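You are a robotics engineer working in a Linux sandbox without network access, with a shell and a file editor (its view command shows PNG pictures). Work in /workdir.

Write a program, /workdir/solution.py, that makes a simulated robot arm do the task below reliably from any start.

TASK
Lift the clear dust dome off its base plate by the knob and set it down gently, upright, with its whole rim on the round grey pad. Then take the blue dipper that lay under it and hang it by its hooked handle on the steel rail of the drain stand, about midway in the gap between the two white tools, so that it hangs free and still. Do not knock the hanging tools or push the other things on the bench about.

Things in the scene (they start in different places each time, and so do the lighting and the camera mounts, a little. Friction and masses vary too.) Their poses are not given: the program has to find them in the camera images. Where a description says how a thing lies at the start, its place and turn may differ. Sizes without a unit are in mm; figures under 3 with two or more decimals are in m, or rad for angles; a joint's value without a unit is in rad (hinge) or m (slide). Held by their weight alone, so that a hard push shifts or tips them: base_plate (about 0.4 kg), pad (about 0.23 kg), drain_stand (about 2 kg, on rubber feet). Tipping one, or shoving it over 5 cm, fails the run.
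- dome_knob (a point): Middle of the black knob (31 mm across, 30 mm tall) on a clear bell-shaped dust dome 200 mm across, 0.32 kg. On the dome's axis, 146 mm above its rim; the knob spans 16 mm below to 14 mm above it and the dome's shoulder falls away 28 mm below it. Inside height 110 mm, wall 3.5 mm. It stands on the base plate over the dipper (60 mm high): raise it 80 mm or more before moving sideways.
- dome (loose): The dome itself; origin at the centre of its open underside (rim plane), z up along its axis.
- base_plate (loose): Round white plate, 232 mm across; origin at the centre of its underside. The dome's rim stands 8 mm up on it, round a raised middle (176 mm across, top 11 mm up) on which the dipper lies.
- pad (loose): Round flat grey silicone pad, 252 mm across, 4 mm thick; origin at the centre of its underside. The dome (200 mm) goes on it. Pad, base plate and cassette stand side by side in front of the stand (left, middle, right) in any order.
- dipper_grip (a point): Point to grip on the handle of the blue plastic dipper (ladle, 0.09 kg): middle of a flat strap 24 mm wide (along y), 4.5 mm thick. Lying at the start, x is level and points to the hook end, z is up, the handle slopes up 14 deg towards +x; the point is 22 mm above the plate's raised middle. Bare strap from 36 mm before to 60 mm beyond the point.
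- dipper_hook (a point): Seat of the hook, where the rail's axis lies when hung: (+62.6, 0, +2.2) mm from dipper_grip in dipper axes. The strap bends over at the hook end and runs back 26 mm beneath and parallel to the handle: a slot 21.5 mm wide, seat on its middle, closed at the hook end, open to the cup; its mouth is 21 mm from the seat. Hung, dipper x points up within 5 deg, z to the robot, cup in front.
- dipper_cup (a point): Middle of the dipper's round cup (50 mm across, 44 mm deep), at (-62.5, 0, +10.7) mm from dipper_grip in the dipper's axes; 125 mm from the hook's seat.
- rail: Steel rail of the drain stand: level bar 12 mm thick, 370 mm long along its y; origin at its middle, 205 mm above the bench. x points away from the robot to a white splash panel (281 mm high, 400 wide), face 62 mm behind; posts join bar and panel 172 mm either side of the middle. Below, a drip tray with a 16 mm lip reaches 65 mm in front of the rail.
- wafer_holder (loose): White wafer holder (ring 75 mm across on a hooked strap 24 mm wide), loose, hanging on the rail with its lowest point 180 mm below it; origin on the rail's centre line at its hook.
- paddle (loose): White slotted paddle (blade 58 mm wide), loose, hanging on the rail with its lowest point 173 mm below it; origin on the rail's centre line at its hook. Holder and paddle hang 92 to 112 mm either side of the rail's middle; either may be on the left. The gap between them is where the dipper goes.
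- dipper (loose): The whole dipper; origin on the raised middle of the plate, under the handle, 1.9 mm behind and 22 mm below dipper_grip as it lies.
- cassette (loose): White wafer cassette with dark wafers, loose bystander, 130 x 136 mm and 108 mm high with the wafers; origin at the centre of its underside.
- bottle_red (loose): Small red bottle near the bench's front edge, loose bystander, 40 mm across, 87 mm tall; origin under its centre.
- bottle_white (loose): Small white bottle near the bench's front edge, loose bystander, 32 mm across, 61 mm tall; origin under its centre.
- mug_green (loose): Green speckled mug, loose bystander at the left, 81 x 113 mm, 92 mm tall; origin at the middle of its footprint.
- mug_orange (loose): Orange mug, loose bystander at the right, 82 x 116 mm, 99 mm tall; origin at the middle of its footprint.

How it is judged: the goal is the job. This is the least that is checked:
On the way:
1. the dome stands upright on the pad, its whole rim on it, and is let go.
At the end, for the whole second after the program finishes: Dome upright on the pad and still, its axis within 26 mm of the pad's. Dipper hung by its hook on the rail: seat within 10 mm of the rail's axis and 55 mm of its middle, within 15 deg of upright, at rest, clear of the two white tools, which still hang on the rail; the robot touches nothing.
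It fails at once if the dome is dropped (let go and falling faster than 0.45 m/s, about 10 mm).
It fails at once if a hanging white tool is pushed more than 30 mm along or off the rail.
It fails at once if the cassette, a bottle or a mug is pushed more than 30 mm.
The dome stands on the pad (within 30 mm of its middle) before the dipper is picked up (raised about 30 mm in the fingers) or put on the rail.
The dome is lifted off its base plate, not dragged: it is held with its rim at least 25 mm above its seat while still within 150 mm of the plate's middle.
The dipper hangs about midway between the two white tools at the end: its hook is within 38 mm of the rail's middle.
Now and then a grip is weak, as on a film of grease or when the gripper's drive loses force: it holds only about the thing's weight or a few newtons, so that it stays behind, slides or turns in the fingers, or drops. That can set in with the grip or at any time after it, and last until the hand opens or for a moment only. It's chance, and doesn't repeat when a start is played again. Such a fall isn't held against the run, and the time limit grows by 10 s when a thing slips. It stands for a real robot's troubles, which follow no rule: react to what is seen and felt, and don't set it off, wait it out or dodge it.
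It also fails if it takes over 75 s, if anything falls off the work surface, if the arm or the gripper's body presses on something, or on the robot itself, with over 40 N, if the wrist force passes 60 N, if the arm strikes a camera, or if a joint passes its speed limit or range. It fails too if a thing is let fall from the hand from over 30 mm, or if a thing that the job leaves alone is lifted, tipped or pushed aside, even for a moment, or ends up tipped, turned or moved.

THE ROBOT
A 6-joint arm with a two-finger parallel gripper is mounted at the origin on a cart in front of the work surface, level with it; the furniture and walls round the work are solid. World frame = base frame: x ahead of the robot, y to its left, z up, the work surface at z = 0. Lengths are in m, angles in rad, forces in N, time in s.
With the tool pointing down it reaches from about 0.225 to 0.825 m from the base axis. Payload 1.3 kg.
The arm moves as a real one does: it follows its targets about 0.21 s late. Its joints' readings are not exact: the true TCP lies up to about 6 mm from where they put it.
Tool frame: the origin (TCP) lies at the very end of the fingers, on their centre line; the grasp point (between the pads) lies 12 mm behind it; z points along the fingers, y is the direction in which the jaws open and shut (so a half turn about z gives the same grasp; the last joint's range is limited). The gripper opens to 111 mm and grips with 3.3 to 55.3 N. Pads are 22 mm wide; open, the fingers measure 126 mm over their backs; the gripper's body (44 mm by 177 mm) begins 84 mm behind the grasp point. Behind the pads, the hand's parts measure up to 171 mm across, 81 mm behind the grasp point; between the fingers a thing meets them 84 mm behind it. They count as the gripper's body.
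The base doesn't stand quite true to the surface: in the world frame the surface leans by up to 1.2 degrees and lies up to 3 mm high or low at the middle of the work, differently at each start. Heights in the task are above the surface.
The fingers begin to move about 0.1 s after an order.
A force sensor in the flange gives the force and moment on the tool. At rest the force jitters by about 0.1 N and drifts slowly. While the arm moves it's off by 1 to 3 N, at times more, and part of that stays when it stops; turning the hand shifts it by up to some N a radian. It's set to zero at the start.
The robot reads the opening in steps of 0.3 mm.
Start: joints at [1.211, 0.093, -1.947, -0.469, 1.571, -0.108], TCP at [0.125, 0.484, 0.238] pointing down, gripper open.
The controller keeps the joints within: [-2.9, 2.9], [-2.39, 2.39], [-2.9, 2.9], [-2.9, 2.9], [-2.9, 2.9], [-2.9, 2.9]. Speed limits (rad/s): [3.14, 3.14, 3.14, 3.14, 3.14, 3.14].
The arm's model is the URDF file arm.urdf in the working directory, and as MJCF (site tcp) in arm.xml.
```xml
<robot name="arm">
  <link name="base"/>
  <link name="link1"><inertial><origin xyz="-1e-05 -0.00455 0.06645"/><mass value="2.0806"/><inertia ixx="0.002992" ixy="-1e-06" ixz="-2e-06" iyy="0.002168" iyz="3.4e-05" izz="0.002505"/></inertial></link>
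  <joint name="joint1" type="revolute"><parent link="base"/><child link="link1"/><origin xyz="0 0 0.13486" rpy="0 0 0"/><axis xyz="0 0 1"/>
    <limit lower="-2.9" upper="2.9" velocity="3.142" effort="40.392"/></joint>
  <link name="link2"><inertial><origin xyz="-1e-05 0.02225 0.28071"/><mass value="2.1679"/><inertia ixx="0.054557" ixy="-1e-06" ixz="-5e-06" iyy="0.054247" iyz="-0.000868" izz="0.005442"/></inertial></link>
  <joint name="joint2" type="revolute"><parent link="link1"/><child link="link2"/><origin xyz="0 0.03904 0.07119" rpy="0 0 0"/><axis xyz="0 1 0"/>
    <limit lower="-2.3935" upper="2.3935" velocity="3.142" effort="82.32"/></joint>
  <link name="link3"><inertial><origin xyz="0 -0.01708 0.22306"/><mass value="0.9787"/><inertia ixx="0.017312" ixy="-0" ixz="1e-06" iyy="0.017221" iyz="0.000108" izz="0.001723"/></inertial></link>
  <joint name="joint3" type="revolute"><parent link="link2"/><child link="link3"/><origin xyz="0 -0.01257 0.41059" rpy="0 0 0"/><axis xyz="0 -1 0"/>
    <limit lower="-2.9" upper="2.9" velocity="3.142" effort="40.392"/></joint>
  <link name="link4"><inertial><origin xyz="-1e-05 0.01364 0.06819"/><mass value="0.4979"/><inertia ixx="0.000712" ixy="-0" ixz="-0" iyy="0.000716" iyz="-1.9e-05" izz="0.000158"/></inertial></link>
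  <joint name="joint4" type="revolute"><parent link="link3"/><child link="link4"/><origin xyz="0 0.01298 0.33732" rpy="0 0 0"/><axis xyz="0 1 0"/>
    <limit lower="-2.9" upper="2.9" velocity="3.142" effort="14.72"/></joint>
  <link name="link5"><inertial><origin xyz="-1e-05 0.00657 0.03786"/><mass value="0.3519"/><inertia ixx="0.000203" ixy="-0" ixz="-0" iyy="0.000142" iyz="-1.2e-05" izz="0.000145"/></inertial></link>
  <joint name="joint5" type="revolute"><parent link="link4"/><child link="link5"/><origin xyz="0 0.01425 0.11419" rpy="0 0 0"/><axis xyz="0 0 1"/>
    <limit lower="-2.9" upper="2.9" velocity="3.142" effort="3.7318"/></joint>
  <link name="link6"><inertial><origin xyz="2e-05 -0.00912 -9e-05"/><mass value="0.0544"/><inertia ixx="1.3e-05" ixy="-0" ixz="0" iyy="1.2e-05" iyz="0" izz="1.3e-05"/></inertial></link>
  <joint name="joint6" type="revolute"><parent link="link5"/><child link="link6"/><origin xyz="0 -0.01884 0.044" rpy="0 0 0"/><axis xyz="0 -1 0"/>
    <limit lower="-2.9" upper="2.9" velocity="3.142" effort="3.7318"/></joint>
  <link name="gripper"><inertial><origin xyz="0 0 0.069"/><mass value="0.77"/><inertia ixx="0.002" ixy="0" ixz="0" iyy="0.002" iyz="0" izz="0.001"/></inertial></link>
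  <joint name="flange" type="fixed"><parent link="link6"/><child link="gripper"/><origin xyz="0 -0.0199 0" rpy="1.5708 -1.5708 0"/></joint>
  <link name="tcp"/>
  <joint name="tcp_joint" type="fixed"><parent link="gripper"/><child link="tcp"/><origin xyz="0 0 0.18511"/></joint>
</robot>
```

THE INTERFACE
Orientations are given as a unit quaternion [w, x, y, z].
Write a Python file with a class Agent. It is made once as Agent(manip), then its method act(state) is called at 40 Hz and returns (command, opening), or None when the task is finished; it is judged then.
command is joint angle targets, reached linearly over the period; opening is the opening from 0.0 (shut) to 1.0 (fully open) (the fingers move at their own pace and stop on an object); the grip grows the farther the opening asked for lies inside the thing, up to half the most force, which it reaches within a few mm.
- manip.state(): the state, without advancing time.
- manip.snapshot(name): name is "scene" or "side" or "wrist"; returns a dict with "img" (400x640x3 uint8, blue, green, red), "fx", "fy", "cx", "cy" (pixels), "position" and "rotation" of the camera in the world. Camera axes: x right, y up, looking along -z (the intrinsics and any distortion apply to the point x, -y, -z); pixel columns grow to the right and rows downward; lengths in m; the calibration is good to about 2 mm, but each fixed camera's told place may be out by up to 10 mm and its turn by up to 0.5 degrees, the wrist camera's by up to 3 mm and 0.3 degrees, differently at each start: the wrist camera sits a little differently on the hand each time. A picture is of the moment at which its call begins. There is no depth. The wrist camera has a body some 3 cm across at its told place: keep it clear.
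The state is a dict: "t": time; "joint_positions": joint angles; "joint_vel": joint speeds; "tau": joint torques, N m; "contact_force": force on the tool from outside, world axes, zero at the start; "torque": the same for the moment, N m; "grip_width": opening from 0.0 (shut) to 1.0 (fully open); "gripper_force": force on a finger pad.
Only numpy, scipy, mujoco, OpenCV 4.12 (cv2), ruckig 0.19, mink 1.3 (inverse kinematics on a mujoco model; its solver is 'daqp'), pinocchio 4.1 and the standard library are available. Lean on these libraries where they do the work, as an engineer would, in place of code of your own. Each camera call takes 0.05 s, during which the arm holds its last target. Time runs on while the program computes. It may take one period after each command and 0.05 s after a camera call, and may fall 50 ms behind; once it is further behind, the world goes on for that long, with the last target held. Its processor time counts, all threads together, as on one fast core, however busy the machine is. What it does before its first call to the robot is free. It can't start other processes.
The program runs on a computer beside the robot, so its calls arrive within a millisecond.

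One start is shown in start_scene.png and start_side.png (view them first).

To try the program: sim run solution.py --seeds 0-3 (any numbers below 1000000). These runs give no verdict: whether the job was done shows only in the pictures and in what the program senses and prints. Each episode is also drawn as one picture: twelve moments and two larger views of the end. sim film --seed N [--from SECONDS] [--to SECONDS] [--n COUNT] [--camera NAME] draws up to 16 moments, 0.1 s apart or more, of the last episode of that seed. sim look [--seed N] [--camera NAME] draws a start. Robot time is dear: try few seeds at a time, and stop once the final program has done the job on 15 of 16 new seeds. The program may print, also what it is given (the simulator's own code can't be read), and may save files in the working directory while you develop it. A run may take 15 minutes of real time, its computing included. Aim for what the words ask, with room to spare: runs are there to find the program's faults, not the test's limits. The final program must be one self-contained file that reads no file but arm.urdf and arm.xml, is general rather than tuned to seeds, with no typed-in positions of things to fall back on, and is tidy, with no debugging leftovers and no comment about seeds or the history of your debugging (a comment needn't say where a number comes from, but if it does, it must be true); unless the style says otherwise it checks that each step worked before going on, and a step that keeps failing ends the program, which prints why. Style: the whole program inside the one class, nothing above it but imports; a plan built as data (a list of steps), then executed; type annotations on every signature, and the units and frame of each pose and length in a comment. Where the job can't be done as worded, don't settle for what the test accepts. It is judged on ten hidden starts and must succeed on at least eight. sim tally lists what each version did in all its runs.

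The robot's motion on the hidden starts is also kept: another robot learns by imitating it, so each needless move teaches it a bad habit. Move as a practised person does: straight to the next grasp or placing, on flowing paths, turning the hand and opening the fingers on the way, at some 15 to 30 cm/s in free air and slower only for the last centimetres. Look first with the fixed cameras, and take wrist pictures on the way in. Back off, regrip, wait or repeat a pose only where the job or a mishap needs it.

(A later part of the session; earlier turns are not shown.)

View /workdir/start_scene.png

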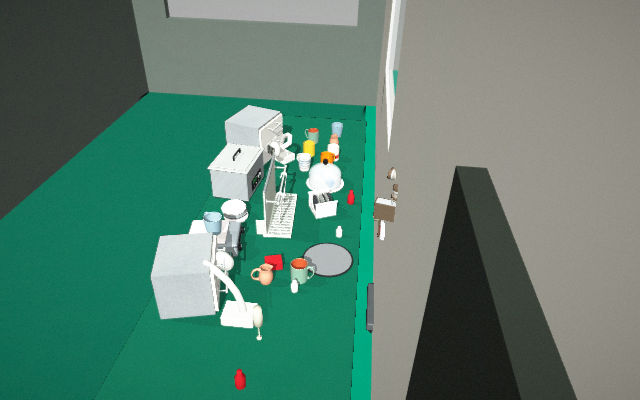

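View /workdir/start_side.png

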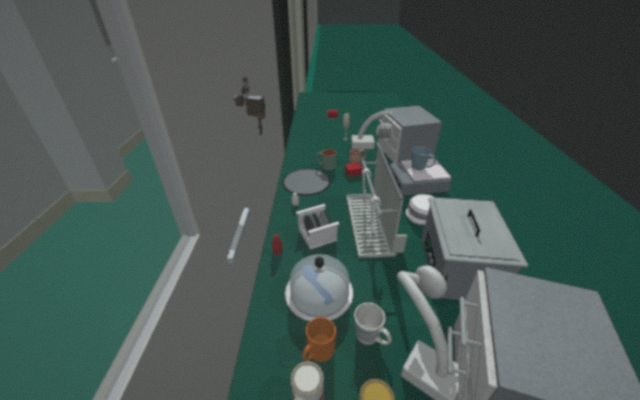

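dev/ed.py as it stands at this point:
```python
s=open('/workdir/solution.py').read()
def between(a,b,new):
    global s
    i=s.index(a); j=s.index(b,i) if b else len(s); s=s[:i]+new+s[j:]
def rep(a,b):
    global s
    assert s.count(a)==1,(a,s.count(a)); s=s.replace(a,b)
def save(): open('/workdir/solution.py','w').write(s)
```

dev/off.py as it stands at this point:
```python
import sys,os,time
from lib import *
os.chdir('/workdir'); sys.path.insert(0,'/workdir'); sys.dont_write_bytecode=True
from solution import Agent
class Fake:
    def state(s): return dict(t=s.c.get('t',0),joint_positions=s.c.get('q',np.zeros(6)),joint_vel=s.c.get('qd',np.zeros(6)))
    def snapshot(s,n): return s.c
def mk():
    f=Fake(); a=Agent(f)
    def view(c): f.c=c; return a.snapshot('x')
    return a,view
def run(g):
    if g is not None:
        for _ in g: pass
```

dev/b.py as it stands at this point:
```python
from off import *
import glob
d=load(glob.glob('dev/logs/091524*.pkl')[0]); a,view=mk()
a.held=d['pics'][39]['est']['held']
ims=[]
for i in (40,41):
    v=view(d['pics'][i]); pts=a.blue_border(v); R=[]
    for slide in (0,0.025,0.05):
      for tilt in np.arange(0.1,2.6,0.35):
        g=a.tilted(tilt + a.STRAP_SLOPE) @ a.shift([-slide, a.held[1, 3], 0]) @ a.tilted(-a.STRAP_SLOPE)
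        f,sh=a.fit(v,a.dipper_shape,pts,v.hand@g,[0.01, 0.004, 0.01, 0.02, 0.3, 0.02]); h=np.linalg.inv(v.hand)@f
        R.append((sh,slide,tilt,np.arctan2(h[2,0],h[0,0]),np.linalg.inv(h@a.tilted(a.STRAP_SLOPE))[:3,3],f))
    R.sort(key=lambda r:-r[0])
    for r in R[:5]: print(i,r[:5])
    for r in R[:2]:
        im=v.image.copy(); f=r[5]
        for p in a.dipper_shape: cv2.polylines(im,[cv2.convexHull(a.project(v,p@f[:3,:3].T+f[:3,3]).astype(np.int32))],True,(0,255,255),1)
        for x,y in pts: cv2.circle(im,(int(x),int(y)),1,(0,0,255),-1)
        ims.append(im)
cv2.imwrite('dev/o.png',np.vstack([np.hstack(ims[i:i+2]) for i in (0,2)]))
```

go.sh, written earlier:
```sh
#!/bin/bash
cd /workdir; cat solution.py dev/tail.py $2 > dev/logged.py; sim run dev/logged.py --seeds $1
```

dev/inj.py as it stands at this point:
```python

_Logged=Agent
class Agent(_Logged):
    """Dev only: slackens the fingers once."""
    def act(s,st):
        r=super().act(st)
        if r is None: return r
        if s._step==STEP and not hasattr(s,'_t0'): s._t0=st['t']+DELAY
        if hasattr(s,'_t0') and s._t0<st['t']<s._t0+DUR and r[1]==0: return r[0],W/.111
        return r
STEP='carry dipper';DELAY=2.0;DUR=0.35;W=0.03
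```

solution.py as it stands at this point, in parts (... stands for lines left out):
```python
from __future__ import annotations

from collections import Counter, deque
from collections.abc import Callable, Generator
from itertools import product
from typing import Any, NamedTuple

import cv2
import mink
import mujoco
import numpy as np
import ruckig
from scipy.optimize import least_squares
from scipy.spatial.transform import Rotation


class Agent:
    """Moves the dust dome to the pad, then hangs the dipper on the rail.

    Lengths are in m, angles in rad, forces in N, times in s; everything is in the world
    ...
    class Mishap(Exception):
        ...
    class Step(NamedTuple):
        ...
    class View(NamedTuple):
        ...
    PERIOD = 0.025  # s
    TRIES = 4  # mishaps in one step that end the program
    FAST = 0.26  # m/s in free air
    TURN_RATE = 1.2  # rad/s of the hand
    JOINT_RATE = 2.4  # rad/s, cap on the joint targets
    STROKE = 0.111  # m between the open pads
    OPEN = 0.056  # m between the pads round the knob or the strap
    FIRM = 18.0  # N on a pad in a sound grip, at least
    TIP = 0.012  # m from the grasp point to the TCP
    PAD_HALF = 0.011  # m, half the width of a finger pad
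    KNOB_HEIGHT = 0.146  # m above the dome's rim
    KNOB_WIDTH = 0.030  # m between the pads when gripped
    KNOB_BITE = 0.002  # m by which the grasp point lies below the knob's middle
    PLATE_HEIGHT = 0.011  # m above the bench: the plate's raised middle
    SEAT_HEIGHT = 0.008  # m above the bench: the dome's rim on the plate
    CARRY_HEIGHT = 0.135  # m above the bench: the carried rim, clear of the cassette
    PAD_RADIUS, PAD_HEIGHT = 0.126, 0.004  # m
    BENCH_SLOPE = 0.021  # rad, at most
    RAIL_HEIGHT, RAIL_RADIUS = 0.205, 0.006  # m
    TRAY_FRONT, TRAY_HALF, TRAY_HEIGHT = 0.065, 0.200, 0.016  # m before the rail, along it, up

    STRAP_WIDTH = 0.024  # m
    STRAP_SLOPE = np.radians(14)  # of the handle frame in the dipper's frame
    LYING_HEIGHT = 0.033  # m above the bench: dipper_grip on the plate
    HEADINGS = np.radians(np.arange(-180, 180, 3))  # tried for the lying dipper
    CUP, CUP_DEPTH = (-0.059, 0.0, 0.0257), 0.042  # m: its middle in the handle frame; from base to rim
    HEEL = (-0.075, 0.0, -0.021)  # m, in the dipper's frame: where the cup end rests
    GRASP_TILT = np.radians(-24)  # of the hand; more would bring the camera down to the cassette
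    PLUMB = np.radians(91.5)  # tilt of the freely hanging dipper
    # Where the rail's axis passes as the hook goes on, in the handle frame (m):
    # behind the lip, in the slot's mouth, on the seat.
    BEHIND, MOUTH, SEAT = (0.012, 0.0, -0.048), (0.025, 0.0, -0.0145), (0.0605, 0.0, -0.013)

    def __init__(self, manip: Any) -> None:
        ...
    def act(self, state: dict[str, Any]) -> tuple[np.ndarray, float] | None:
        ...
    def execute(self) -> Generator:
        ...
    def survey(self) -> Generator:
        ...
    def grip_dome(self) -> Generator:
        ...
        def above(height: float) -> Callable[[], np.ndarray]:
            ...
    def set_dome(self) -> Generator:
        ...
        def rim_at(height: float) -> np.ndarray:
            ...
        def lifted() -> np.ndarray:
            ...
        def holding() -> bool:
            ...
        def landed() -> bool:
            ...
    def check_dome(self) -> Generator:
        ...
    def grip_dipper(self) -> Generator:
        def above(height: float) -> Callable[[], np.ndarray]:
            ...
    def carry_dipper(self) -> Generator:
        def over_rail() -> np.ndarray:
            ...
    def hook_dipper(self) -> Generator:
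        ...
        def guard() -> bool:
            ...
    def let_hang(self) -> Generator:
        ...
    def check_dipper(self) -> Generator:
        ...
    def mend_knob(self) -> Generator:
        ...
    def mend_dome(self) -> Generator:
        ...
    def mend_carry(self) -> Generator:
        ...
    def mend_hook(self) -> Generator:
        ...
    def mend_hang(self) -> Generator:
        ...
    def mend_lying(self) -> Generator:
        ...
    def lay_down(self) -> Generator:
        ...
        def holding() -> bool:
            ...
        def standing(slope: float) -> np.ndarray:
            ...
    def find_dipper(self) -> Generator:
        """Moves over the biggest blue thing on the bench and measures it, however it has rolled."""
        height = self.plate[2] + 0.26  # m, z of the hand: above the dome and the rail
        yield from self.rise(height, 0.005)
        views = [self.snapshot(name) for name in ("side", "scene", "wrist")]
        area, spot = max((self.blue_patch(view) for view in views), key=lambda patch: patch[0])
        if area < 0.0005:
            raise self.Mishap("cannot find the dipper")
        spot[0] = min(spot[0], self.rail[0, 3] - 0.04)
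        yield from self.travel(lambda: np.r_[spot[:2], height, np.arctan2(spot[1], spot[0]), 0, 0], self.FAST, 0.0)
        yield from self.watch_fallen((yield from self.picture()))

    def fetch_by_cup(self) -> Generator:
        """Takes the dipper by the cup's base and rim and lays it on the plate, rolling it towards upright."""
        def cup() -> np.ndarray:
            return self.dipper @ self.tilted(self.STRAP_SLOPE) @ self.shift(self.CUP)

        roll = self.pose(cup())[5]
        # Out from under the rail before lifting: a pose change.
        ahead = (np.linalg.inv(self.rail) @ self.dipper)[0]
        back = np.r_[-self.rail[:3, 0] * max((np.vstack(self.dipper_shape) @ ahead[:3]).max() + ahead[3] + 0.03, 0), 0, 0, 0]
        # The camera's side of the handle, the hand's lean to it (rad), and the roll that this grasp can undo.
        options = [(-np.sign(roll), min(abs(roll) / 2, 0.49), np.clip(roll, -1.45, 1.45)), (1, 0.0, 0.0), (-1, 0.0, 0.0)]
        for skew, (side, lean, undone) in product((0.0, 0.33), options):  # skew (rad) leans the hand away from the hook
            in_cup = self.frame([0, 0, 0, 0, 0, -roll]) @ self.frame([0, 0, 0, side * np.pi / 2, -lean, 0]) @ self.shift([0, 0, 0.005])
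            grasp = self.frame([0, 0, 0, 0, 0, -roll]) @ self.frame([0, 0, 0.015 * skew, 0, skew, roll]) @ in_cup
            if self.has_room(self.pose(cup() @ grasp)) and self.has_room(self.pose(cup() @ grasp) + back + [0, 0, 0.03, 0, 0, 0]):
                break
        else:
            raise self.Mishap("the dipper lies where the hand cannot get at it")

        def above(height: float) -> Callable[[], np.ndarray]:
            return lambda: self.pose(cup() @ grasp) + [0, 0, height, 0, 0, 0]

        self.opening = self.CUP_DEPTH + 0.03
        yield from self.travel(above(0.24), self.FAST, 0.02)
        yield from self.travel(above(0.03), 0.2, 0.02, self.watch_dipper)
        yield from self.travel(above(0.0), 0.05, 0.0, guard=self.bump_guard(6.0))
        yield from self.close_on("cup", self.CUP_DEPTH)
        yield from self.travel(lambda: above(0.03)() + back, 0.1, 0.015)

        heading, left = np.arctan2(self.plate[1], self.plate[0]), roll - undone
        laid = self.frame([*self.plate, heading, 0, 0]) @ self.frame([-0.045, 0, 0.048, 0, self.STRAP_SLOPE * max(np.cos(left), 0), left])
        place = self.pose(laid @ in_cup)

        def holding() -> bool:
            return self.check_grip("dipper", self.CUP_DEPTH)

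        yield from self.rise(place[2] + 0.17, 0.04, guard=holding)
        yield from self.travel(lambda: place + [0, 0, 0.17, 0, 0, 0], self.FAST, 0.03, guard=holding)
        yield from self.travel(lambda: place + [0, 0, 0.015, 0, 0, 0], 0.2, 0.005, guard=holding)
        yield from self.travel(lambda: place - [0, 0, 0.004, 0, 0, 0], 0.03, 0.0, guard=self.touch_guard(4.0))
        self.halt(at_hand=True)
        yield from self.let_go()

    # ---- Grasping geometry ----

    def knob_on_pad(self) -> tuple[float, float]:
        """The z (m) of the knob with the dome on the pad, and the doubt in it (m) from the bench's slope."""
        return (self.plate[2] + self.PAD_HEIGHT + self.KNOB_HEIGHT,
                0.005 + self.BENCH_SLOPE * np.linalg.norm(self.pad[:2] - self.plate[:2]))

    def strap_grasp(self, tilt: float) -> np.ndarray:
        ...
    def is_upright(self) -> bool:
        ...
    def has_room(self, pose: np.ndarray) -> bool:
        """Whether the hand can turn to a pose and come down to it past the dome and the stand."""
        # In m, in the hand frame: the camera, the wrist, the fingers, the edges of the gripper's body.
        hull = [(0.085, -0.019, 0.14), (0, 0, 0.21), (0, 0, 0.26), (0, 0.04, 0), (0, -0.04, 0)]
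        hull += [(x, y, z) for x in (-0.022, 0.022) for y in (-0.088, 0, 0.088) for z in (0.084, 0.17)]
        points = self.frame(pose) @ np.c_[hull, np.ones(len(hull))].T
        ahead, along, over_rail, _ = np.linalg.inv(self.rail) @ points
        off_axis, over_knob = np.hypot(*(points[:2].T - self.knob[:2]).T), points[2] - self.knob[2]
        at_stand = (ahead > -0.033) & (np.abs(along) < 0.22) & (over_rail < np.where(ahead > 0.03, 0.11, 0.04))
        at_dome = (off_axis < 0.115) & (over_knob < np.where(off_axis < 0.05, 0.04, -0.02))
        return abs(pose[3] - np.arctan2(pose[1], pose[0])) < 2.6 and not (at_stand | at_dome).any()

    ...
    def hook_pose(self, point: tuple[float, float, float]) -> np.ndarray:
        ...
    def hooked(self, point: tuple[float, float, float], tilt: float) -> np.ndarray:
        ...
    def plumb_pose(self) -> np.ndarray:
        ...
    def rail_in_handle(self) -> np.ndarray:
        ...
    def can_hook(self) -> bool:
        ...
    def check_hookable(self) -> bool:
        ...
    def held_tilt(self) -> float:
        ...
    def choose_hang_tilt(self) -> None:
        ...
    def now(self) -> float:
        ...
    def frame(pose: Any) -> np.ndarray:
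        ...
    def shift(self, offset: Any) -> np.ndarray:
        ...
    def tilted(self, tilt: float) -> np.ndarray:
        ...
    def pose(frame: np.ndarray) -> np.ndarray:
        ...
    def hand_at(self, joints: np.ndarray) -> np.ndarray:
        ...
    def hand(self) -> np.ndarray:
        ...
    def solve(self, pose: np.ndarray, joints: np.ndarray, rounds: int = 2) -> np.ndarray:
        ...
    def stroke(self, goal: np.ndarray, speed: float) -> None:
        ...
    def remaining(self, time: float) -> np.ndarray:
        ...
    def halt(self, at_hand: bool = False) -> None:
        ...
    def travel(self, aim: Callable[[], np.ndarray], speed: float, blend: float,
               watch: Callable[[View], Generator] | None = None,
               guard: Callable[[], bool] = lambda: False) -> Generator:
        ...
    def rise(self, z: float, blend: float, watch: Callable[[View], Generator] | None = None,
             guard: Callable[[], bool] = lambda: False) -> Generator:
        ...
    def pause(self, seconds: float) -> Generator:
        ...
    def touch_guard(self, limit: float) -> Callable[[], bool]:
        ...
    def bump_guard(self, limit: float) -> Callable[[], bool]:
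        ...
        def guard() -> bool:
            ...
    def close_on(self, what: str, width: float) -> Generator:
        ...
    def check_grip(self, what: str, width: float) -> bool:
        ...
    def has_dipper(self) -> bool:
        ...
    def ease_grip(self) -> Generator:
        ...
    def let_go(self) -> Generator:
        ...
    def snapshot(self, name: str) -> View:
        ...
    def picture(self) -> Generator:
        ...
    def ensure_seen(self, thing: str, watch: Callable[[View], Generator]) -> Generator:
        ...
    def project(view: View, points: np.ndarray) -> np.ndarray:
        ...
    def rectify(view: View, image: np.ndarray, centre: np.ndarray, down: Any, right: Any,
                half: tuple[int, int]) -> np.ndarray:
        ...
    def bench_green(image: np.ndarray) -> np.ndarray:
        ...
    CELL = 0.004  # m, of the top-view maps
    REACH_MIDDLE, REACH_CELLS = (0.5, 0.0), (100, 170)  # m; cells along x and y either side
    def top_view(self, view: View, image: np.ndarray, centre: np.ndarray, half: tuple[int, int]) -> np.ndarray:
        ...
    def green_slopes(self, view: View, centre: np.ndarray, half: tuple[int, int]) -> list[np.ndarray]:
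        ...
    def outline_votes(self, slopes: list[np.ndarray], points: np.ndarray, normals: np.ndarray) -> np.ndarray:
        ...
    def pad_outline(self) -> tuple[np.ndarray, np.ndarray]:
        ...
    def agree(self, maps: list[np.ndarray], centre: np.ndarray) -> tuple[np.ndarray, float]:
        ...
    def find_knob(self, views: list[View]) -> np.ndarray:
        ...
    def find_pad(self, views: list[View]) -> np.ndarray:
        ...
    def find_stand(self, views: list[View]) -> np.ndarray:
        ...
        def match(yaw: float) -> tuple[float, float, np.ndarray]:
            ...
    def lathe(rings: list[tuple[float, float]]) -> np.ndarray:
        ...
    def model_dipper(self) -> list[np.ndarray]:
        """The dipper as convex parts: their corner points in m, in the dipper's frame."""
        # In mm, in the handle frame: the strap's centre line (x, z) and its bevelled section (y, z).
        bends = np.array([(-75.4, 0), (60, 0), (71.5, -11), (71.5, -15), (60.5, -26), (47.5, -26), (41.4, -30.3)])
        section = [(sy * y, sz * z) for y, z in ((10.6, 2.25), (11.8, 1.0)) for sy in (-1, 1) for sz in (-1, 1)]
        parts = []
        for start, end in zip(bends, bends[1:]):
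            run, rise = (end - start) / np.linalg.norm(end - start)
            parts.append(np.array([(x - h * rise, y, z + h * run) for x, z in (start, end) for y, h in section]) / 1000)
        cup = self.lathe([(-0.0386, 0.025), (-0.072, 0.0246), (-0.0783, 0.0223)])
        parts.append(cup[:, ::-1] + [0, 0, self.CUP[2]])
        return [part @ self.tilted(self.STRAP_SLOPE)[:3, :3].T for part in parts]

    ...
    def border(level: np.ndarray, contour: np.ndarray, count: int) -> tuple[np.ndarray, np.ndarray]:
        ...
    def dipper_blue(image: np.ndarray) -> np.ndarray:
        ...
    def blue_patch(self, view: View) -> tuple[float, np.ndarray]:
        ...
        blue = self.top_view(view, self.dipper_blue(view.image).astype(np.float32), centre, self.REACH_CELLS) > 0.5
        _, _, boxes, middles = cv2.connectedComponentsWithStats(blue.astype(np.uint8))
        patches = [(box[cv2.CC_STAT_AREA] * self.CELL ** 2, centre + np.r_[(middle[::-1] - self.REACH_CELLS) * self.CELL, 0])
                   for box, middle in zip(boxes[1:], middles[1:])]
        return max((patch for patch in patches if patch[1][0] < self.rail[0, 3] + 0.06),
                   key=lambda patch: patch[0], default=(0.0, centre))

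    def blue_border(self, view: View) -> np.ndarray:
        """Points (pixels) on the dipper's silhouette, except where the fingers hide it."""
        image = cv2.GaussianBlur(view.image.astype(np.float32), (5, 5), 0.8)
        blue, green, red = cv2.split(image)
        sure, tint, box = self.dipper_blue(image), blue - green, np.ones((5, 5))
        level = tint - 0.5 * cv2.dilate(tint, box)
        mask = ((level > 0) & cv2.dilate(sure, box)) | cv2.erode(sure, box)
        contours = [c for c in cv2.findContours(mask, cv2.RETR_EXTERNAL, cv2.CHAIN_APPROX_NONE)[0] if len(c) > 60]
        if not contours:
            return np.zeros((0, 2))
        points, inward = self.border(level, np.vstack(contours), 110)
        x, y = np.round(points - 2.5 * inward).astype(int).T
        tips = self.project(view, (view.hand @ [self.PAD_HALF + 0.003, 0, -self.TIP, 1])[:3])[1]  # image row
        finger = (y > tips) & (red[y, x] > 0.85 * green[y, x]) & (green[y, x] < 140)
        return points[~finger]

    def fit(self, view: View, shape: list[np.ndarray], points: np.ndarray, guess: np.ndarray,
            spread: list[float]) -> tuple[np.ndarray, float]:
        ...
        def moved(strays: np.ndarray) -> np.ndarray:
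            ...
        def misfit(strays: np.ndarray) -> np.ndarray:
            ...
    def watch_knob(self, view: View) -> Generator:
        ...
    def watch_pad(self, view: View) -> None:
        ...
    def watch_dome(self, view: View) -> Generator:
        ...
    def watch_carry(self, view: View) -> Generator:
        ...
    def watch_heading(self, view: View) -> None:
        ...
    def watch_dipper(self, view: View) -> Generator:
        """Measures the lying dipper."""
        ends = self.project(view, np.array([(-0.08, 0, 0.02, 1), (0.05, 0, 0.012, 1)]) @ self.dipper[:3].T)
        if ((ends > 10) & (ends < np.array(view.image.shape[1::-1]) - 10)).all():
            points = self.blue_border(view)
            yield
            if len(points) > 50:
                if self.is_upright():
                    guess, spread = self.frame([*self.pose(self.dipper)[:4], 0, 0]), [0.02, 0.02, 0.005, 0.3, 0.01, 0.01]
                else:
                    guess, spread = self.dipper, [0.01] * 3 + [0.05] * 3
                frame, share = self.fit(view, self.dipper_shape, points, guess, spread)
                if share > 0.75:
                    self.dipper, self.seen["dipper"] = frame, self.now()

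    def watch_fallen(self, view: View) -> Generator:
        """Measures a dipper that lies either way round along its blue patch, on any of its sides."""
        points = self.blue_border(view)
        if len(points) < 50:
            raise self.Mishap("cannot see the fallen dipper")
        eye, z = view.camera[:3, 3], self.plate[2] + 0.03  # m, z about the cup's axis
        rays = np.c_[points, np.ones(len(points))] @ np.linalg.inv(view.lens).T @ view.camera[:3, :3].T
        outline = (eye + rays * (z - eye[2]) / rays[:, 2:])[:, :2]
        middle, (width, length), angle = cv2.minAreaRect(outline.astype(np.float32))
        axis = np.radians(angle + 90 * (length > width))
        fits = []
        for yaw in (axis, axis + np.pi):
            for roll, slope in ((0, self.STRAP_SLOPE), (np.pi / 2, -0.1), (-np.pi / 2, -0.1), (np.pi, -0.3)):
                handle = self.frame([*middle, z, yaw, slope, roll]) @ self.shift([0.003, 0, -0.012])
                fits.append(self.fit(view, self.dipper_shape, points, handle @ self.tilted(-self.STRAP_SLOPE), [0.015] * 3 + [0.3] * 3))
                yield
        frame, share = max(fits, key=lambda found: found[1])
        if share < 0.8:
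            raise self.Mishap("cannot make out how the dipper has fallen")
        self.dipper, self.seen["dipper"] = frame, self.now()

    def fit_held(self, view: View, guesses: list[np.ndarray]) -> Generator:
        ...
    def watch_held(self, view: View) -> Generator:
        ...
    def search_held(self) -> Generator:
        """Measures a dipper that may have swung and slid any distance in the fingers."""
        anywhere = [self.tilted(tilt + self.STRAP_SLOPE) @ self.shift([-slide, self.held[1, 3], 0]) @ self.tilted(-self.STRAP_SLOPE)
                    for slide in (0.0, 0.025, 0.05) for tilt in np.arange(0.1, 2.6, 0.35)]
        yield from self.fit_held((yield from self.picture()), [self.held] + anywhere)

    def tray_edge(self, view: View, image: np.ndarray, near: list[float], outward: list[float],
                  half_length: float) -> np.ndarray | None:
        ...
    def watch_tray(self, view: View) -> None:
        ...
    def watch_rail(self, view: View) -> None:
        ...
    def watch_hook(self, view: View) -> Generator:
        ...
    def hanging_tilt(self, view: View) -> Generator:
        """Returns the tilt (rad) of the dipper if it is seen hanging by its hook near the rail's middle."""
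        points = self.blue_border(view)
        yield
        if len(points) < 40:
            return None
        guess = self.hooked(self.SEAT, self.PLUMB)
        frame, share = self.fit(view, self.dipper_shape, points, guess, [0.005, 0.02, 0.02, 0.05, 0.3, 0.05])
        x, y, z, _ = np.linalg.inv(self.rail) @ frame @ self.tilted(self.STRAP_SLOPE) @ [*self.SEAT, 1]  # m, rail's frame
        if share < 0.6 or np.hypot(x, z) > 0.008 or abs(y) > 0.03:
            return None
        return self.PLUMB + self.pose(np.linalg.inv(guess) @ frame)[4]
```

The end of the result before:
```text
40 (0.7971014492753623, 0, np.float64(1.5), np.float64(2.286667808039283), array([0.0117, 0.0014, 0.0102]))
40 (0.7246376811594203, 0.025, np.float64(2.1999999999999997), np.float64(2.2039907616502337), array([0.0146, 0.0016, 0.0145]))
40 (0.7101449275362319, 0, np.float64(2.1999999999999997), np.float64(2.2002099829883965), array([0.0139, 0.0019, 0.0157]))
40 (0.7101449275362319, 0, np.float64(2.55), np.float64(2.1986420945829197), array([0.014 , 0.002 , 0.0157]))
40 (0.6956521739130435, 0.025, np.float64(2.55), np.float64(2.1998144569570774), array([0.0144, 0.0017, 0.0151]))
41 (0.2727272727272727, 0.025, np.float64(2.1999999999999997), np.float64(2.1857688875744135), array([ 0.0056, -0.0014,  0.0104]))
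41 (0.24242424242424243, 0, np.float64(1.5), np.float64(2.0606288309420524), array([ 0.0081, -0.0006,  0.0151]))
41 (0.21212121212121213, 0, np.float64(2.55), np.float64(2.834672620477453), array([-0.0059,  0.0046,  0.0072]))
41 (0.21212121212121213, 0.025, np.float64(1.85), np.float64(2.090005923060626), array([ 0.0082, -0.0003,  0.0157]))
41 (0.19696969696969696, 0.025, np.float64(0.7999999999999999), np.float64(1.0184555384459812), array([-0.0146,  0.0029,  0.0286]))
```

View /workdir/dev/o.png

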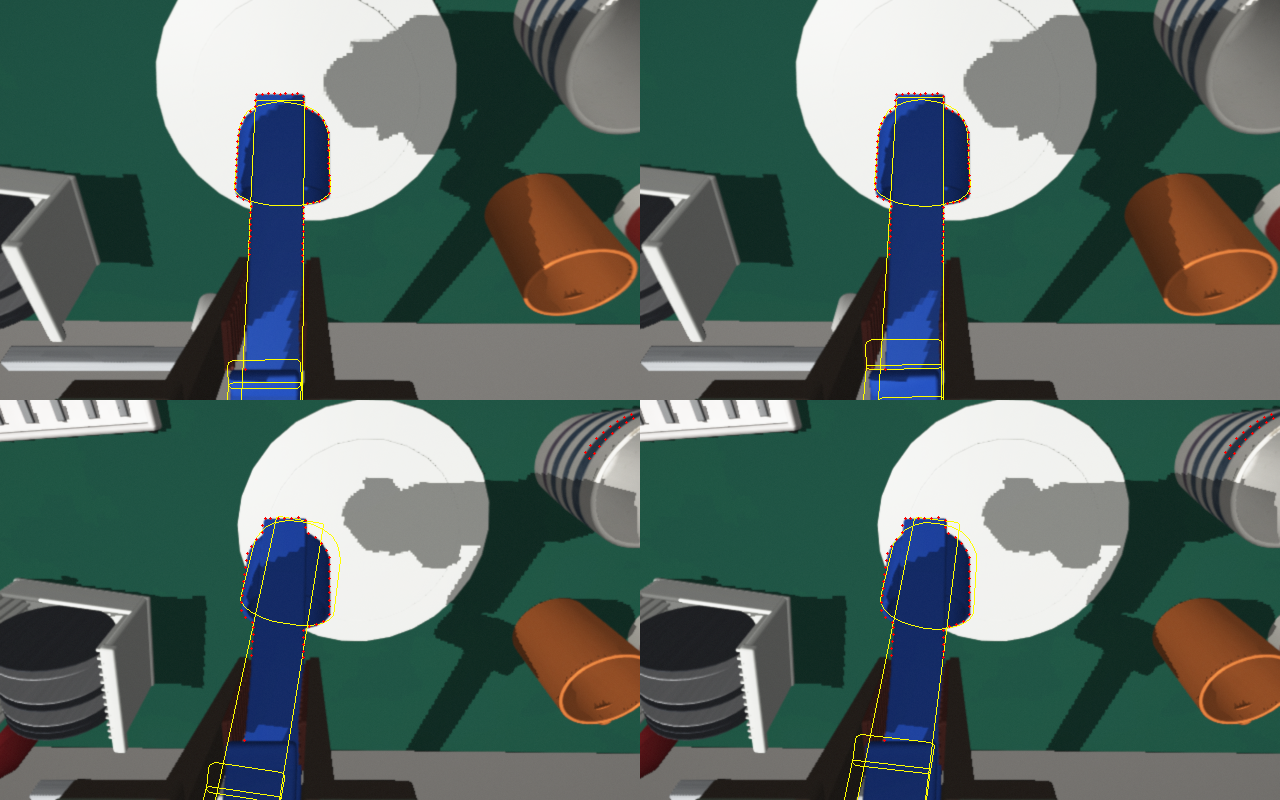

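```bash
cd /workdir/dev; cat > e.py <<'E'
from ed import *
rep('''    def blue_border(self, view: View) -> np.ndarray:
        """Points (pixels) on the dipper's silhouette, except where the fingers hide it."""
''','''    def blue_border(self, view: View, near: np.ndarray) -> np.ndarray:
        """Points (pixels) on the silhouette of the dipper, expected near a point (m), except at the fingers."""
''')
rep('''        points, inward = self.border(level, np.vstack(contours), 110)
''','''        pixel = self.project(view, near).tolist()
        main = max(contours, key=lambda contour: cv2.pointPolygonTest(contour, pixel, True))
        pieces = [contour for contour in contours if cdist(contour[::6, 0], main[::6, 0]).min() < 30]
        points, inward = self.border(level, np.vstack(pieces), 110)
''')
rep("from scipy.spatial.transform","from scipy.spatial.distance import cdist\nfrom scipy.spatial.transform")
rep('''            points = self.blue_border(view)
            yield
''','''            points = self.blue_border(view, self.dipper[:3, 3])
            yield
''')
rep('''    def watch_fallen(self, view: View) -> Generator:
        """Measures a dipper that lies either way round along its blue patch, on any of its sides."""
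        points = self.blue_border(view)
''','''    def watch_fallen(self, view: View, spot: np.ndarray) -> Generator:
        """Measures a dipper that lies at a spot (m), either way round and on any of its sides."""
        points = self.blue_border(view, spot)
''')
rep('''        spot[0] = min(spot[0], self.rail[0, 3] - 0.04)
        yield from self.travel(lambda: np.r_[spot[:2], height, np.arctan2(spot[1], spot[0]), 0, 0], self.FAST, 0.0)
        yield from self.watch_fallen((yield from self.picture()))
''','''        over = np.r_[min(spot[0], self.rail[0, 3] - 0.04), spot[1], height, np.arctan2(spot[1], spot[0]), 0, 0]
        yield from self.travel(lambda: over, self.FAST, 0.0)
        yield from self.watch_fallen((yield from self.picture()), spot)
''')
rep('''        points = self.blue_border(view)
        for guess''','''        points = self.blue_border(view, view.hand[:3, 3])
        for guess''')
rep('''        points = self.blue_border(view)
        yield
        if len(points) < 40:
            return None
        guess = self.hooked(self.SEAT, self.PLUMB)
''','''        guess = self.hooked(self.SEAT, self.PLUMB)
        points = self.blue_border(view, guess[:3, 3])
        yield
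        if len(points) < 40:
            return None
''')
save()
E
python3 e.py; cat > b.py <<'E'
from off import *
import glob,re
src=open('solution.py').read()
for end in (-75.4,-77,-78.5,-80,-82):
  ns={}; exec(compile(src.replace('(-75.4, 0)',f'({end}, 0)'),'s','exec'),ns); A=ns['Agent']
  a,view=mk(); a.dipper_shape=A.model_dipper(a); out=[]
  for lg,ids in (('091524',(40,41,43)),('090958',(38,39,41,45))):
    d=load(glob.glob(f'dev/logs/{lg}*.pkl')[0])
    for i in ids:
      v=view(d['pics'][i]); pts=a.blue_border(v,v.hand[:3,3]); R=[]
      for slide in (0,0.025):
        for tilt in np.arange(1.5,2.6,0.35):
          g=a.tilted(tilt + a.STRAP_SLOPE) @ a.shift([-slide, 0, 0]) @ a.tilted(-a.STRAP_SLOPE)
          f,sh=a.fit(v,a.dipper_shape,pts,v.hand@g,[0.01, 0.004, 0.01, 0.02, 0.3, 0.02]); h=np.linalg.inv(v.hand)@f
          R.append((round(sh,2),round(np.degrees(np.arctan2(h[2,0],h[0,0]))),(np.linalg.inv(h@a.tilted(a.STRAP_SLOPE))[[0,2],3]*1000).round().tolist()))
      R.sort(reverse=True); out.append((R[0],sum(r[0]>0.8 for r in R)))
  print(end,out)
E
OMP_NUM_THREADS=1 python3 b.py
```

```text
-75.4 [((0.72, 126, [14.0, 15.0]), 0), ((0.84, 117, [13.0, 8.0]), 2), ((0.79, 115, [14.0, 10.0]), 0), ((0.7, 127, [14.0, 14.0]), 0), ((0.79, 117, [15.0, 6.0]), 0), ((0.79, 115, [15.0, 8.0]), 0), ((0.74, 115, [14.0, 9.0]), 0)]
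-77 [((0.86, 127, [14.0, 14.0]), 8), ((0.86, 117, [13.0, 7.0]), 8), ((0.84, 117, [13.0, 8.0]), 8), ((0.84, 127, [14.0, 14.0]), 5), ((0.87, 118, [14.0, 5.0]), 8), ((0.86, 117, [15.0, 6.0]), 6), ((0.77, 116, [14.0, 7.0]), 0)]
-78.5 [((0.96, 127, [14.0, 13.0]), 8), ((0.9, 117, [13.0, 8.0]), 8), ((0.9, 117, [13.0, 8.0]), 8), ((0.94, 128, [14.0, 12.0]), 8), ((0.89, 119, [14.0, 4.0]), 8), ((0.9, 116, [15.0, 6.0]), 7), ((0.84, 117, [13.0, 6.0]), 7)]
-80 [((1.0, 134, [10.0, 7.0]), 8), ((1.0, 119, [12.0, 5.0]), 8), ((1.0, 121, [11.0, 3.0]), 8), ((1.0, 134, [10.0, 7.0]), 8), ((1.0, 119, [13.0, 3.0]), 8), ((1.0, 118, [14.0, 4.0]), 7), ((1.0, 118, [12.0, 4.0]), 7)]
-82 [((0.99, 136, [9.0, 3.0]), 8), ((1.0, 122, [10.0, 1.0]), 8), ((1.0, 123, [10.0, 0.0]), 8), ((1.0, 137, [9.0, 3.0]), 8), ((1.0, 120, [13.0, 1.0]), 8), ((1.0, 121, [12.0, 0.0]), 7), ((1.0, 122, [10.0, -1.0]), 7)]
```

```bash
cd /workdir/dev; cat > e.py <<'E'
from ed import *
rep("(-75.4, 0)","(-81, 0)")
rep("HEEL = (-0.075, 0.0, -0.021)","HEEL = (-0.078, 0.0, -0.022)")
rep("for slide in (0.0, 0.025, 0.05) for tilt in np.arange(0.1, 2.6, 0.35)]","for slide in (0.01, 0.04) for tilt in np.arange(0.1, 2.7, 0.5)]")
save()
E
python3 e.py; cat t_held.py | head -30
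inj(){ (cat inj_drop.py; echo "STEP='$2';DELAY=$3;DUR=$4;W=$5") > inj.py; ./go.sh $1 dev/inj.py; }; inj 2 "carry dipper" 0.3 0.8 0.02396
```

```text
from off import *
import glob
ims=[]
for fn in sorted(glob.glob('dev/logs/*.pkl'))[-int(sys.argv[1]):]:
    d=load(fn); a,view=mk(); P=[c for c in d['pics'] if c['tag'] in('carry dipper','hook dipper','hook dipper on rail')]
    if not P: continue
    a.held=P[0]['est']['held']; R=[a.pose(a.held)]; ok=[]; ft=a.fit
    def fit(*x): r=ft(*x); ok.append(round(r[1],2)); return r
    a.fit=fit; S=[]
    for k,c in enumerate(P):
        a.state=dict(grip_width=c['w']); v=view(c); run(a.watch_held(v)); R.append(a.pose(a.held)); S.append((a.held@[.0626,0,.0022,1])[[0,2]]*1000)
        if k in(0,len(P)-1):
            im=cv2.resize(c['img'][120:400,190:350],None,fx=2,fy=2,interpolation=cv2.INTER_CUBIC); F=v.hand@a.held
            for p in a.dipper_shape: cv2.polylines(im,[cv2.convexHull(((a.project(v,p@F[:3,:3].T+F[:3,3])-[190,120]+.25)*2).astype(np.int32))],True,(0,255,255))
            for p in a.blue_border(v): cv2.circle(im,tuple(((p-[190,120]+.25)*2).astype(int)),2,(0,0,255),-1)
            ims.append(im)
    R=np.array(R); S=np.array(S); print(fn[9:-4],'tilt',R[:,4].round(3),'\n   seat',S.mean(0).round(1),np.ptp(S,axis=0).round(1),'share',min(ok),len(ok),len(P))
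while len(ims)%6: ims.append(ims[0]*0)
cv2.imwrite('dev/o.png',np.vstack([np.hstack(ims[i:i+6]) for i in range(0,len(ims),6)]))
seed 2: ran (33.01 s, 0.13 s of it while the program computed)
  peaks (forces smoothed over 0.04 s; joint_speed as a share of its limit): {'wrist_N': 13.25, 'joint_speed': 0.42}
  printed:
    log 091902_26858
    15.3 s, carry dipper: the dipper is not where it was in the fingers
    Done after 31.7 s.
    survey@0.0 grip dome@0.3 set dome on pad@5.1 check dome@9.8 grip dipper@10.2 carry dipper@14.1 grip dipper@23.8 carry dipper@25.1 hook dipper@27.6 let dipper hang@29.3 check dipper@30.2
seed 2 drawn, picture: /workdir/pics/film_42_2.png
1 run
```

```bash
cd /workdir; sim film --seed 2 --from 15 --to 26 --n 16 --camera side; sim tally | tail -3
```

View /workdir/pics/film_42_2.png

```text
picture: /workdir/pics/part_4_2.png
version 15, dev/logged.py: 1 runs, on seeds 4; peak wrist force 16 N, highest fall 132 mm, largest shift of a thing to be left alone 0 mm
version 16, dev/logged.py: 1 runs, on seeds 2; peak wrist force 13 N, highest fall 1 mm, largest shift of a thing to be left alone 1 mm
The program as it stands hasn't run.
```

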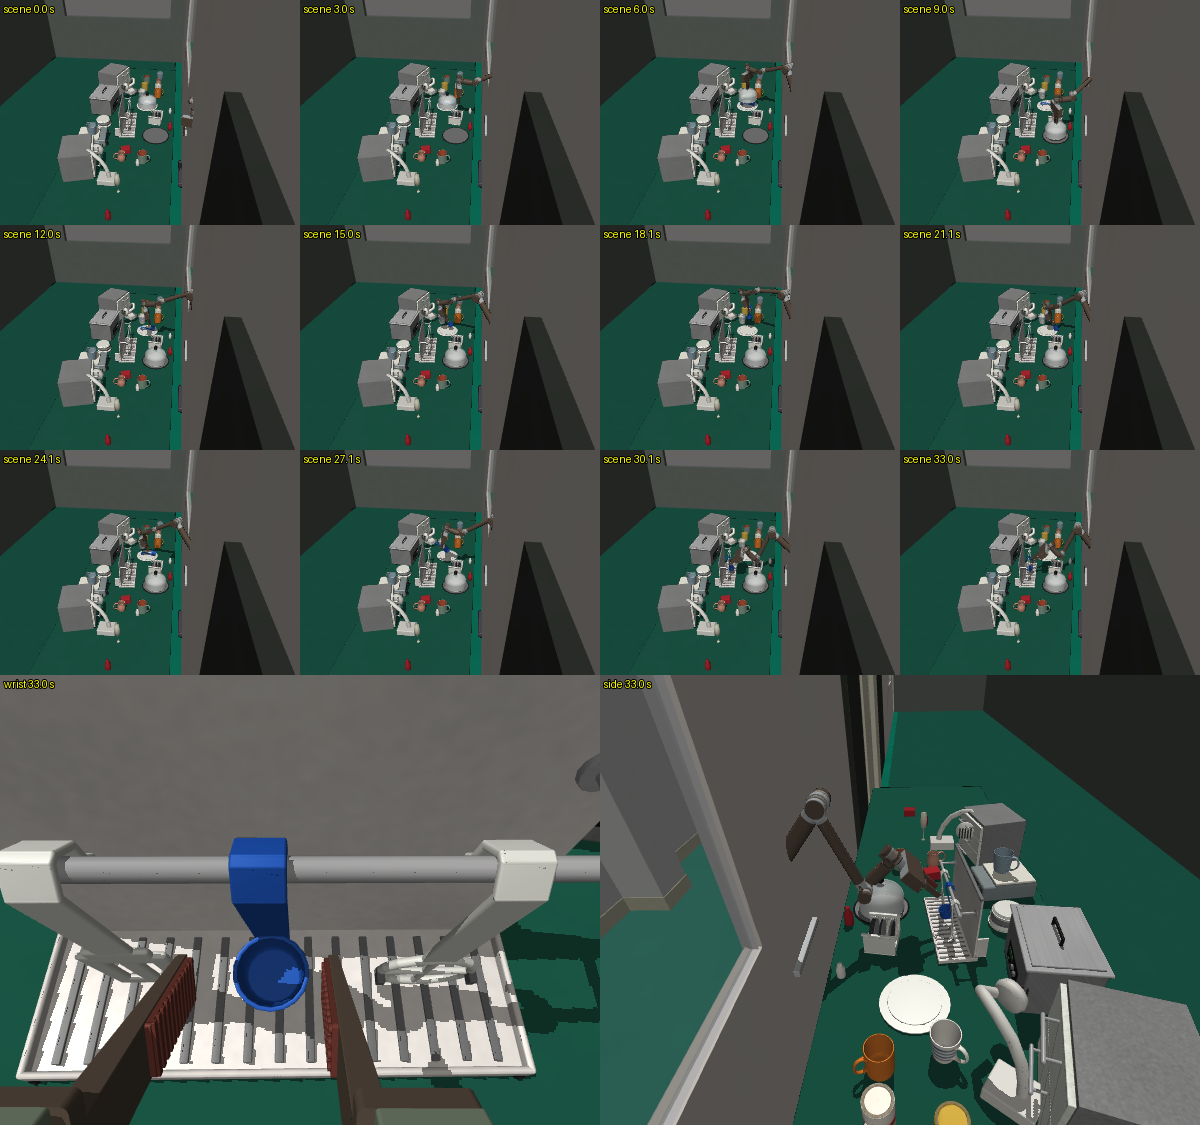

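```bash
cd /workdir/dev; cat > b.py <<'E'
from off import *
import glob
for fn in sorted(glob.glob('dev/logs/*.pkl')):
    d=load(fn); a,view=mk(); P=[c for c in d['pics'] if c['tag'] in('carry dipper','hook dipper') and c['name']=='wrist']
    if not P: continue
    a.held=P[0]['est']['held']; ok=[]; ft=a.fit
    def fit(*x): r=ft(*x); ok.append(round(r[1],2)); return r
    a.fit=fit; S=[]; bad=0
    for k,c in enumerate(P):
        v=view(c)
        try: run(a.watch_held(v))
        except Exception as e: bad+=1
        S.append(((a.held@[.0626,0,.0022,1])-(d['log'][-1]['est']['held']@[.0626,0,.0022,1]))[[0,2]]*1000)
    S=np.array(S); print(fn[9:-4],'bad',bad,'seat vs old',S[-1].round(1),np.ptp(S,axis=0).round(1),'share',min(ok),len(ok),len(P))
d=load(glob.glob('dev/logs/091634*.pkl')[0]); E=d['log'][-1]['est']; a,view=mk()
print(a.pose(E['dipper']),a.pose(E['rail']),E['knob'],E['plate'])
cv2.imwrite('dev/o.png',d['pics'][-1]['img'])
E
OMP_NUM_THREADS=1 python3 b.py
```

View /workdir/dev/o.png

```text
084019_14211 bad 0 seat vs old [ 0. -0.] [0.2 0.8] share 1.0 12 12
084019_42041 bad 0 seat vs old [ 0. -0.] [1.4 4.2] share 0.96 11 11
084019_56094 bad 0 seat vs old [0.1 0.3] [0.2 0.6] share 1.0 12 12
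084019_93940 bad 0 seat vs old [-0. -0.] [0.3 1.4] share 0.98 11 11
084639_88444 bad 0 seat vs old [0. 0.] [0.2 1. ] share 1.0 16 16
084639_98744 bad 0 seat vs old [-0.  0.] [0.3 0.6] share 1.0 12 12
084808_41520 bad 0 seat vs old [0. 0.] [0.3 1.5] share 1.0 15 15
084808_53818 bad 0 seat vs old [0. 0.] [0.3 1.2] share 1.0 15 15
084808_58679 bad 0 seat vs old [0. 0.] [2.5 4. ] share 0.98 13 13
090103_77144 bad 2 seat vs old [-21.2 184.6] [0.2 0.3] share 0.24 9 7
090550_77144 bad 10 seat vs old [-0. -0.] [0.6 0.8] share 0.02 37 27
090958_26858 bad 20 seat vs old [0. 0.] [0.1 0.3] share 0.15 43 23
091142_64387 bad 14 seat vs old [0. 0.] [1.3 3.7] share 0.07 34 20
091252_66354 bad 0 seat vs old [-0.  0.] [0.1 0.5] share 1.0 12 12
091524_26858 bad 4 seat vs old [0. 0.] [0.1 0.3] share 0.22 11 7
091634_64387 bad 6 seat vs old [0. 0.] [0.2 0.4] share 0.08 18 12
091902_26858 bad 4 seat vs old [0. 0.] [0.8 1.4] share 0.15 23 19
[ 0.6378 -0.0371  0.0229 -0.2014 -0.0929 -1.4595] [ 0.6548  0.0978  0.205   0.0349 -0.      0.    ] [0.4201 0.0901 0.1525] [ 0.4125 -0.342   0.0043]
```

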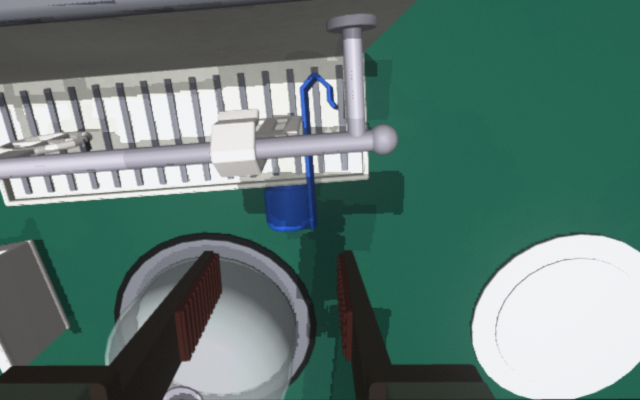

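```bash
cd /workdir/dev; cat > e.py <<'E'
from ed import *
between('    def fetch_by_cup','    # ---- Grasping geometry','''    def fetch_by_cup(self) -> Generator:
        """Takes the dipper by its cup and lays it on the plate, rolled as far upright as the grasp allows."""
        def cup() -> np.ndarray:
            return self.dipper @ self.tilted(self.STRAP_SLOPE) @ self.shift(self.CUP)

        def above(height: float) -> Callable[[], np.ndarray]:
            return lambda: self.pose(cup() @ grasp) + [0, 0, height, 0, 0, 0]

        def holding() -> bool:
            return self.check_grip("dipper", width)

        roll = self.pose(cup())[5]  # rad
        ahead = (np.linalg.inv(self.rail) @ self.dipper)[0]
        under_rail = max((np.vstack(self.dipper_shape) @ ahead[:3]).max() + ahead[3] + 0.025, 0)  # m, with a margin
        back = np.r_[-under_rail * self.rail[:3, 0], 0, 0, 0]  # pose change
        # The hand's yaw and tilt (rad) to the handle, the width (m) gripped, the roll (rad) that the grasp can undo.
        options = [(-np.sign(roll) * np.pi / 2, -min(abs(roll) / 2, 0.49), self.CUP_DEPTH, np.clip(roll, -1.45, 1.45))]
        options += [(side * np.pi / 2, 0, self.CUP_DEPTH, 0) for side in (1, -1)]
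        options += [(0, tilt, self.CUP_WIDTH, 0) for tilt in (0.2, 0.35, 0.5)]
        for yaw, tilt, width, undone in options:
            grasp = self.frame([0, 0, 0, 0, 0, -roll]) @ self.frame([0, 0, 0, yaw, tilt, 0]) @ self.shift([0, 0, 0.005])
            if self.has_room(above(0.0)()) and self.has_room(above(0.04)() + back):
                break
        else:
            raise self.Mishap("the dipper lies where the hand cannot get at it")

        self.opening = width + 0.03
        yield from self.travel(above(0.24), self.FAST, 0.02)
        yield from self.travel(above(0.03), 0.2, 0.02, self.watch_dipper)
        yield from self.travel(above(0.0), 0.05, 0.0, guard=self.bump_guard(6.0))
        yield from self.close_on("cup", width)
        yield from self.travel(lambda: above(0.04)() + back, 0.1, 0.012)

        heading, left = np.arctan2(self.plate[1], self.plate[0]), roll - undone  # rad
        laid = self.frame([-0.045, 0, 0.048, 0, self.STRAP_SLOPE * max(np.cos(left), 0), left])  # the cup, on the plate
        place = self.pose(self.frame([*self.plate, heading, 0, 0]) @ laid @ grasp)
        yield from self.rise(place[2] + 0.17, 0.04, guard=holding)
        yield from self.travel(lambda: place + [0, 0, 0.17, 0, 0, 0], self.FAST, 0.03, guard=holding)
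        yield from self.travel(lambda: place + [0, 0, 0.015, 0, 0, 0], 0.2, 0.005, guard=holding)
        yield from self.travel(lambda: place - [0, 0, 0.004, 0, 0, 0], 0.03, 0.0, guard=self.touch_guard(4.0))
        self.halt(at_hand=True)
        yield from self.let_go()

''')
rep("    CUP, CUP_DEPTH = (-0.059, 0.0, 0.0257), 0.042  # m: its middle in the handle frame; from base to rim\n","    CUP = (-0.059, 0.0, 0.0257)  # m, the cup's middle in the handle frame\n    CUP_DEPTH, CUP_WIDTH = 0.042, 0.051  # m between the pads: gripped by base and rim, gripped across\n")
rep("from itertools import product\n","")
save()
E
python3 e.py; cat > b.py <<'E'
from off import *
import glob
d=load(glob.glob('dev/logs/091634*.pkl')[0]); E=d['log'][-1]['est']; a,view=mk()
for k in ('dipper','rail','knob','plate'): setattr(a,k,E[k])
hr=a.has_room
def h(p): r=hr(p); print(p,r); return r
a.has_room=h
def tr(*x,**k): raise SystemExit('ok')
a.travel=tr
run(a.fetch_by_cup())
E
python3 b.py
```

```text
[ 0.5783 -0.0117  0.0344  1.6464 -0.4889  0.0717] False
[ 0.5785 -0.0141  0.0349  1.6127 -0.      0.0633] False
[ 0.5785 -0.0141  0.0349 -1.5289  0.     -0.0633] False
[ 0.5775 -0.0141  0.0349  0.0419  0.1367 -0.    ] False
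[ 0.5767 -0.0141  0.0347  0.0419  0.2867 -0.    ] False
[ 0.576  -0.0142  0.0345  0.0419  0.4367 -0.    ] False
Traceback (most recent call last):
  File "/workdir/dev/b.py", line 10, in <module>
    run(a.fetch_by_cup())
    ~~~^^^^^^^^^^^^^^^^^^
  File "/workdir/dev/off.py", line 14, in run
    for _ in g: pass
             ^
  File "/workdir/solution.py", line 419, in fetch_by_cup
    raise self.Mishap("the dipper lies where the hand cannot get at it")
solution.Agent.Mishap: the dipper lies where the hand cannot get at it
```

```bash
cd /workdir/dev; cat > e.py <<'E'
from ed import *
rep('''        off_axis, over_knob = np.hypot(*(points[:2].T - self.knob[:2]).T), points[2] - self.knob[2]
''','''        off_axis = np.hypot(*(points[:2].T - self.knob[:2]).T)
        over_rim = np.maximum(points[2] - self.knob[2] + self.KNOB_HEIGHT, 0)
''')
rep('''        at_dome = (off_axis < 0.115) & (over_knob < np.where(off_axis < 0.05, 0.04, -0.02))
''','''        at_dome = ((off_axis / 0.112) ** 3 + (over_rim / 0.13) ** 3 < 1) | ((off_axis < 0.036) & (over_rim < 0.18))
''')
save()
E
python3 e.py; python3 b.py
```

```text
[ 0.5783 -0.0117  0.0344  1.6464 -0.4889  0.0717] False
[ 0.5785 -0.0141  0.0349  1.6127 -0.      0.0633] False
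[ 0.5785 -0.0141  0.0349 -1.5289  0.     -0.0633] False
[ 0.5775 -0.0141  0.0349  0.0419  0.1367 -0.    ] False
[ 0.5767 -0.0141  0.0347  0.0419  0.2867 -0.    ] True
[ 0.4992 -0.0168  0.0747  0.0419  0.2867 -0.    ] False
[ 0.576  -0.0142  0.0345  0.0419  0.4367 -0.    ] True
[ 0.4985 -0.0169  0.0745  0.0419  0.4367 -0.    ] False
Traceback (most recent call last):
  File "/workdir/dev/b.py", line 10, in <module>
    run(a.fetch_by_cup())
    ~~~^^^^^^^^^^^^^^^^^^
  File "/workdir/dev/off.py", line 14, in run
    for _ in g: pass
             ^
  File "/workdir/solution.py", line 419, in fetch_by_cup
    raise self.Mishap("the dipper lies where the hand cannot get at it")
solution.Agent.Mishap: the dipper lies where the hand cannot get at it
```

```bash
cd /workdir/dev; cat > e.py <<'E'
from ed import *
rep("back = np.r_[-under_rail * self.rail[:3, 0], 0, 0, 0]  # pose change","out = np.r_[-under_rail * self.rail[:2, 0], 0.1, 0, 0, 0]  # pose change that lifts it out from under the rail")
rep("if self.has_room(above(0.0)()) and self.has_room(above(0.04)() + back):","if all(self.has_room(above(0.0)() + share * out) for share in (0, 0.5, 1)):")
rep("yield from self.travel(lambda: above(0.04)() + back, 0.1, 0.012)","yield from self.travel(lambda: above(0.0)() + out, 0.15, 0.02, guard=holding)")
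save()
E
python3 e.py; python3 b.py;inj(){ (cat inj_drop.py; echo "STEP='$2';DELAY=$3;DUR=$4;W=$5") > inj.py; ./go.sh $1 dev/inj.py; }; inj 4 "carry dipper" 2.0 0.35 0.03; cd ..; sim tally | tail -2
```

```text
[ 0.5783 -0.0117  0.0344  1.6464 -0.4889  0.0717] False
[ 0.5785 -0.0141  0.0349  1.6127 -0.      0.0633] False
[ 0.5785 -0.0141  0.0349 -1.5289  0.     -0.0633] False
[ 0.5775 -0.0141  0.0349  0.0419  0.1367 -0.    ] False
[ 0.5767 -0.0141  0.0347  0.0419  0.2867 -0.    ] True
[ 0.538  -0.0155  0.0847  0.0419  0.2867 -0.    ] True
[ 0.4992 -0.0168  0.1347  0.0419  0.2867 -0.    ] True
seed 4: stopped at 36.08 s: the arm or the gripper's body pressed on something with over 40 N (arm forearm on window_5_c2) (36.08 s, 0.14 s of it while the program computed)
  peaks (forces smoothed over 0.04 s; joint_speed as a share of its limit): {'wrist_N': 14.6, 'joint_speed': 0.54}
  printed:
    log 092212_64387
    17.0 s, carry dipper: the dipper is not where it was in the fingers
seed 4 drawn, picture: /workdir/pics/film_43_4.png
1 run
version 17, dev/logged.py: 1 runs, on seeds 4; peak wrist force 15 N, highest fall 119 mm, largest shift of a thing to be left alone 0 mm
The program as it stands hasn't run.
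ok
```

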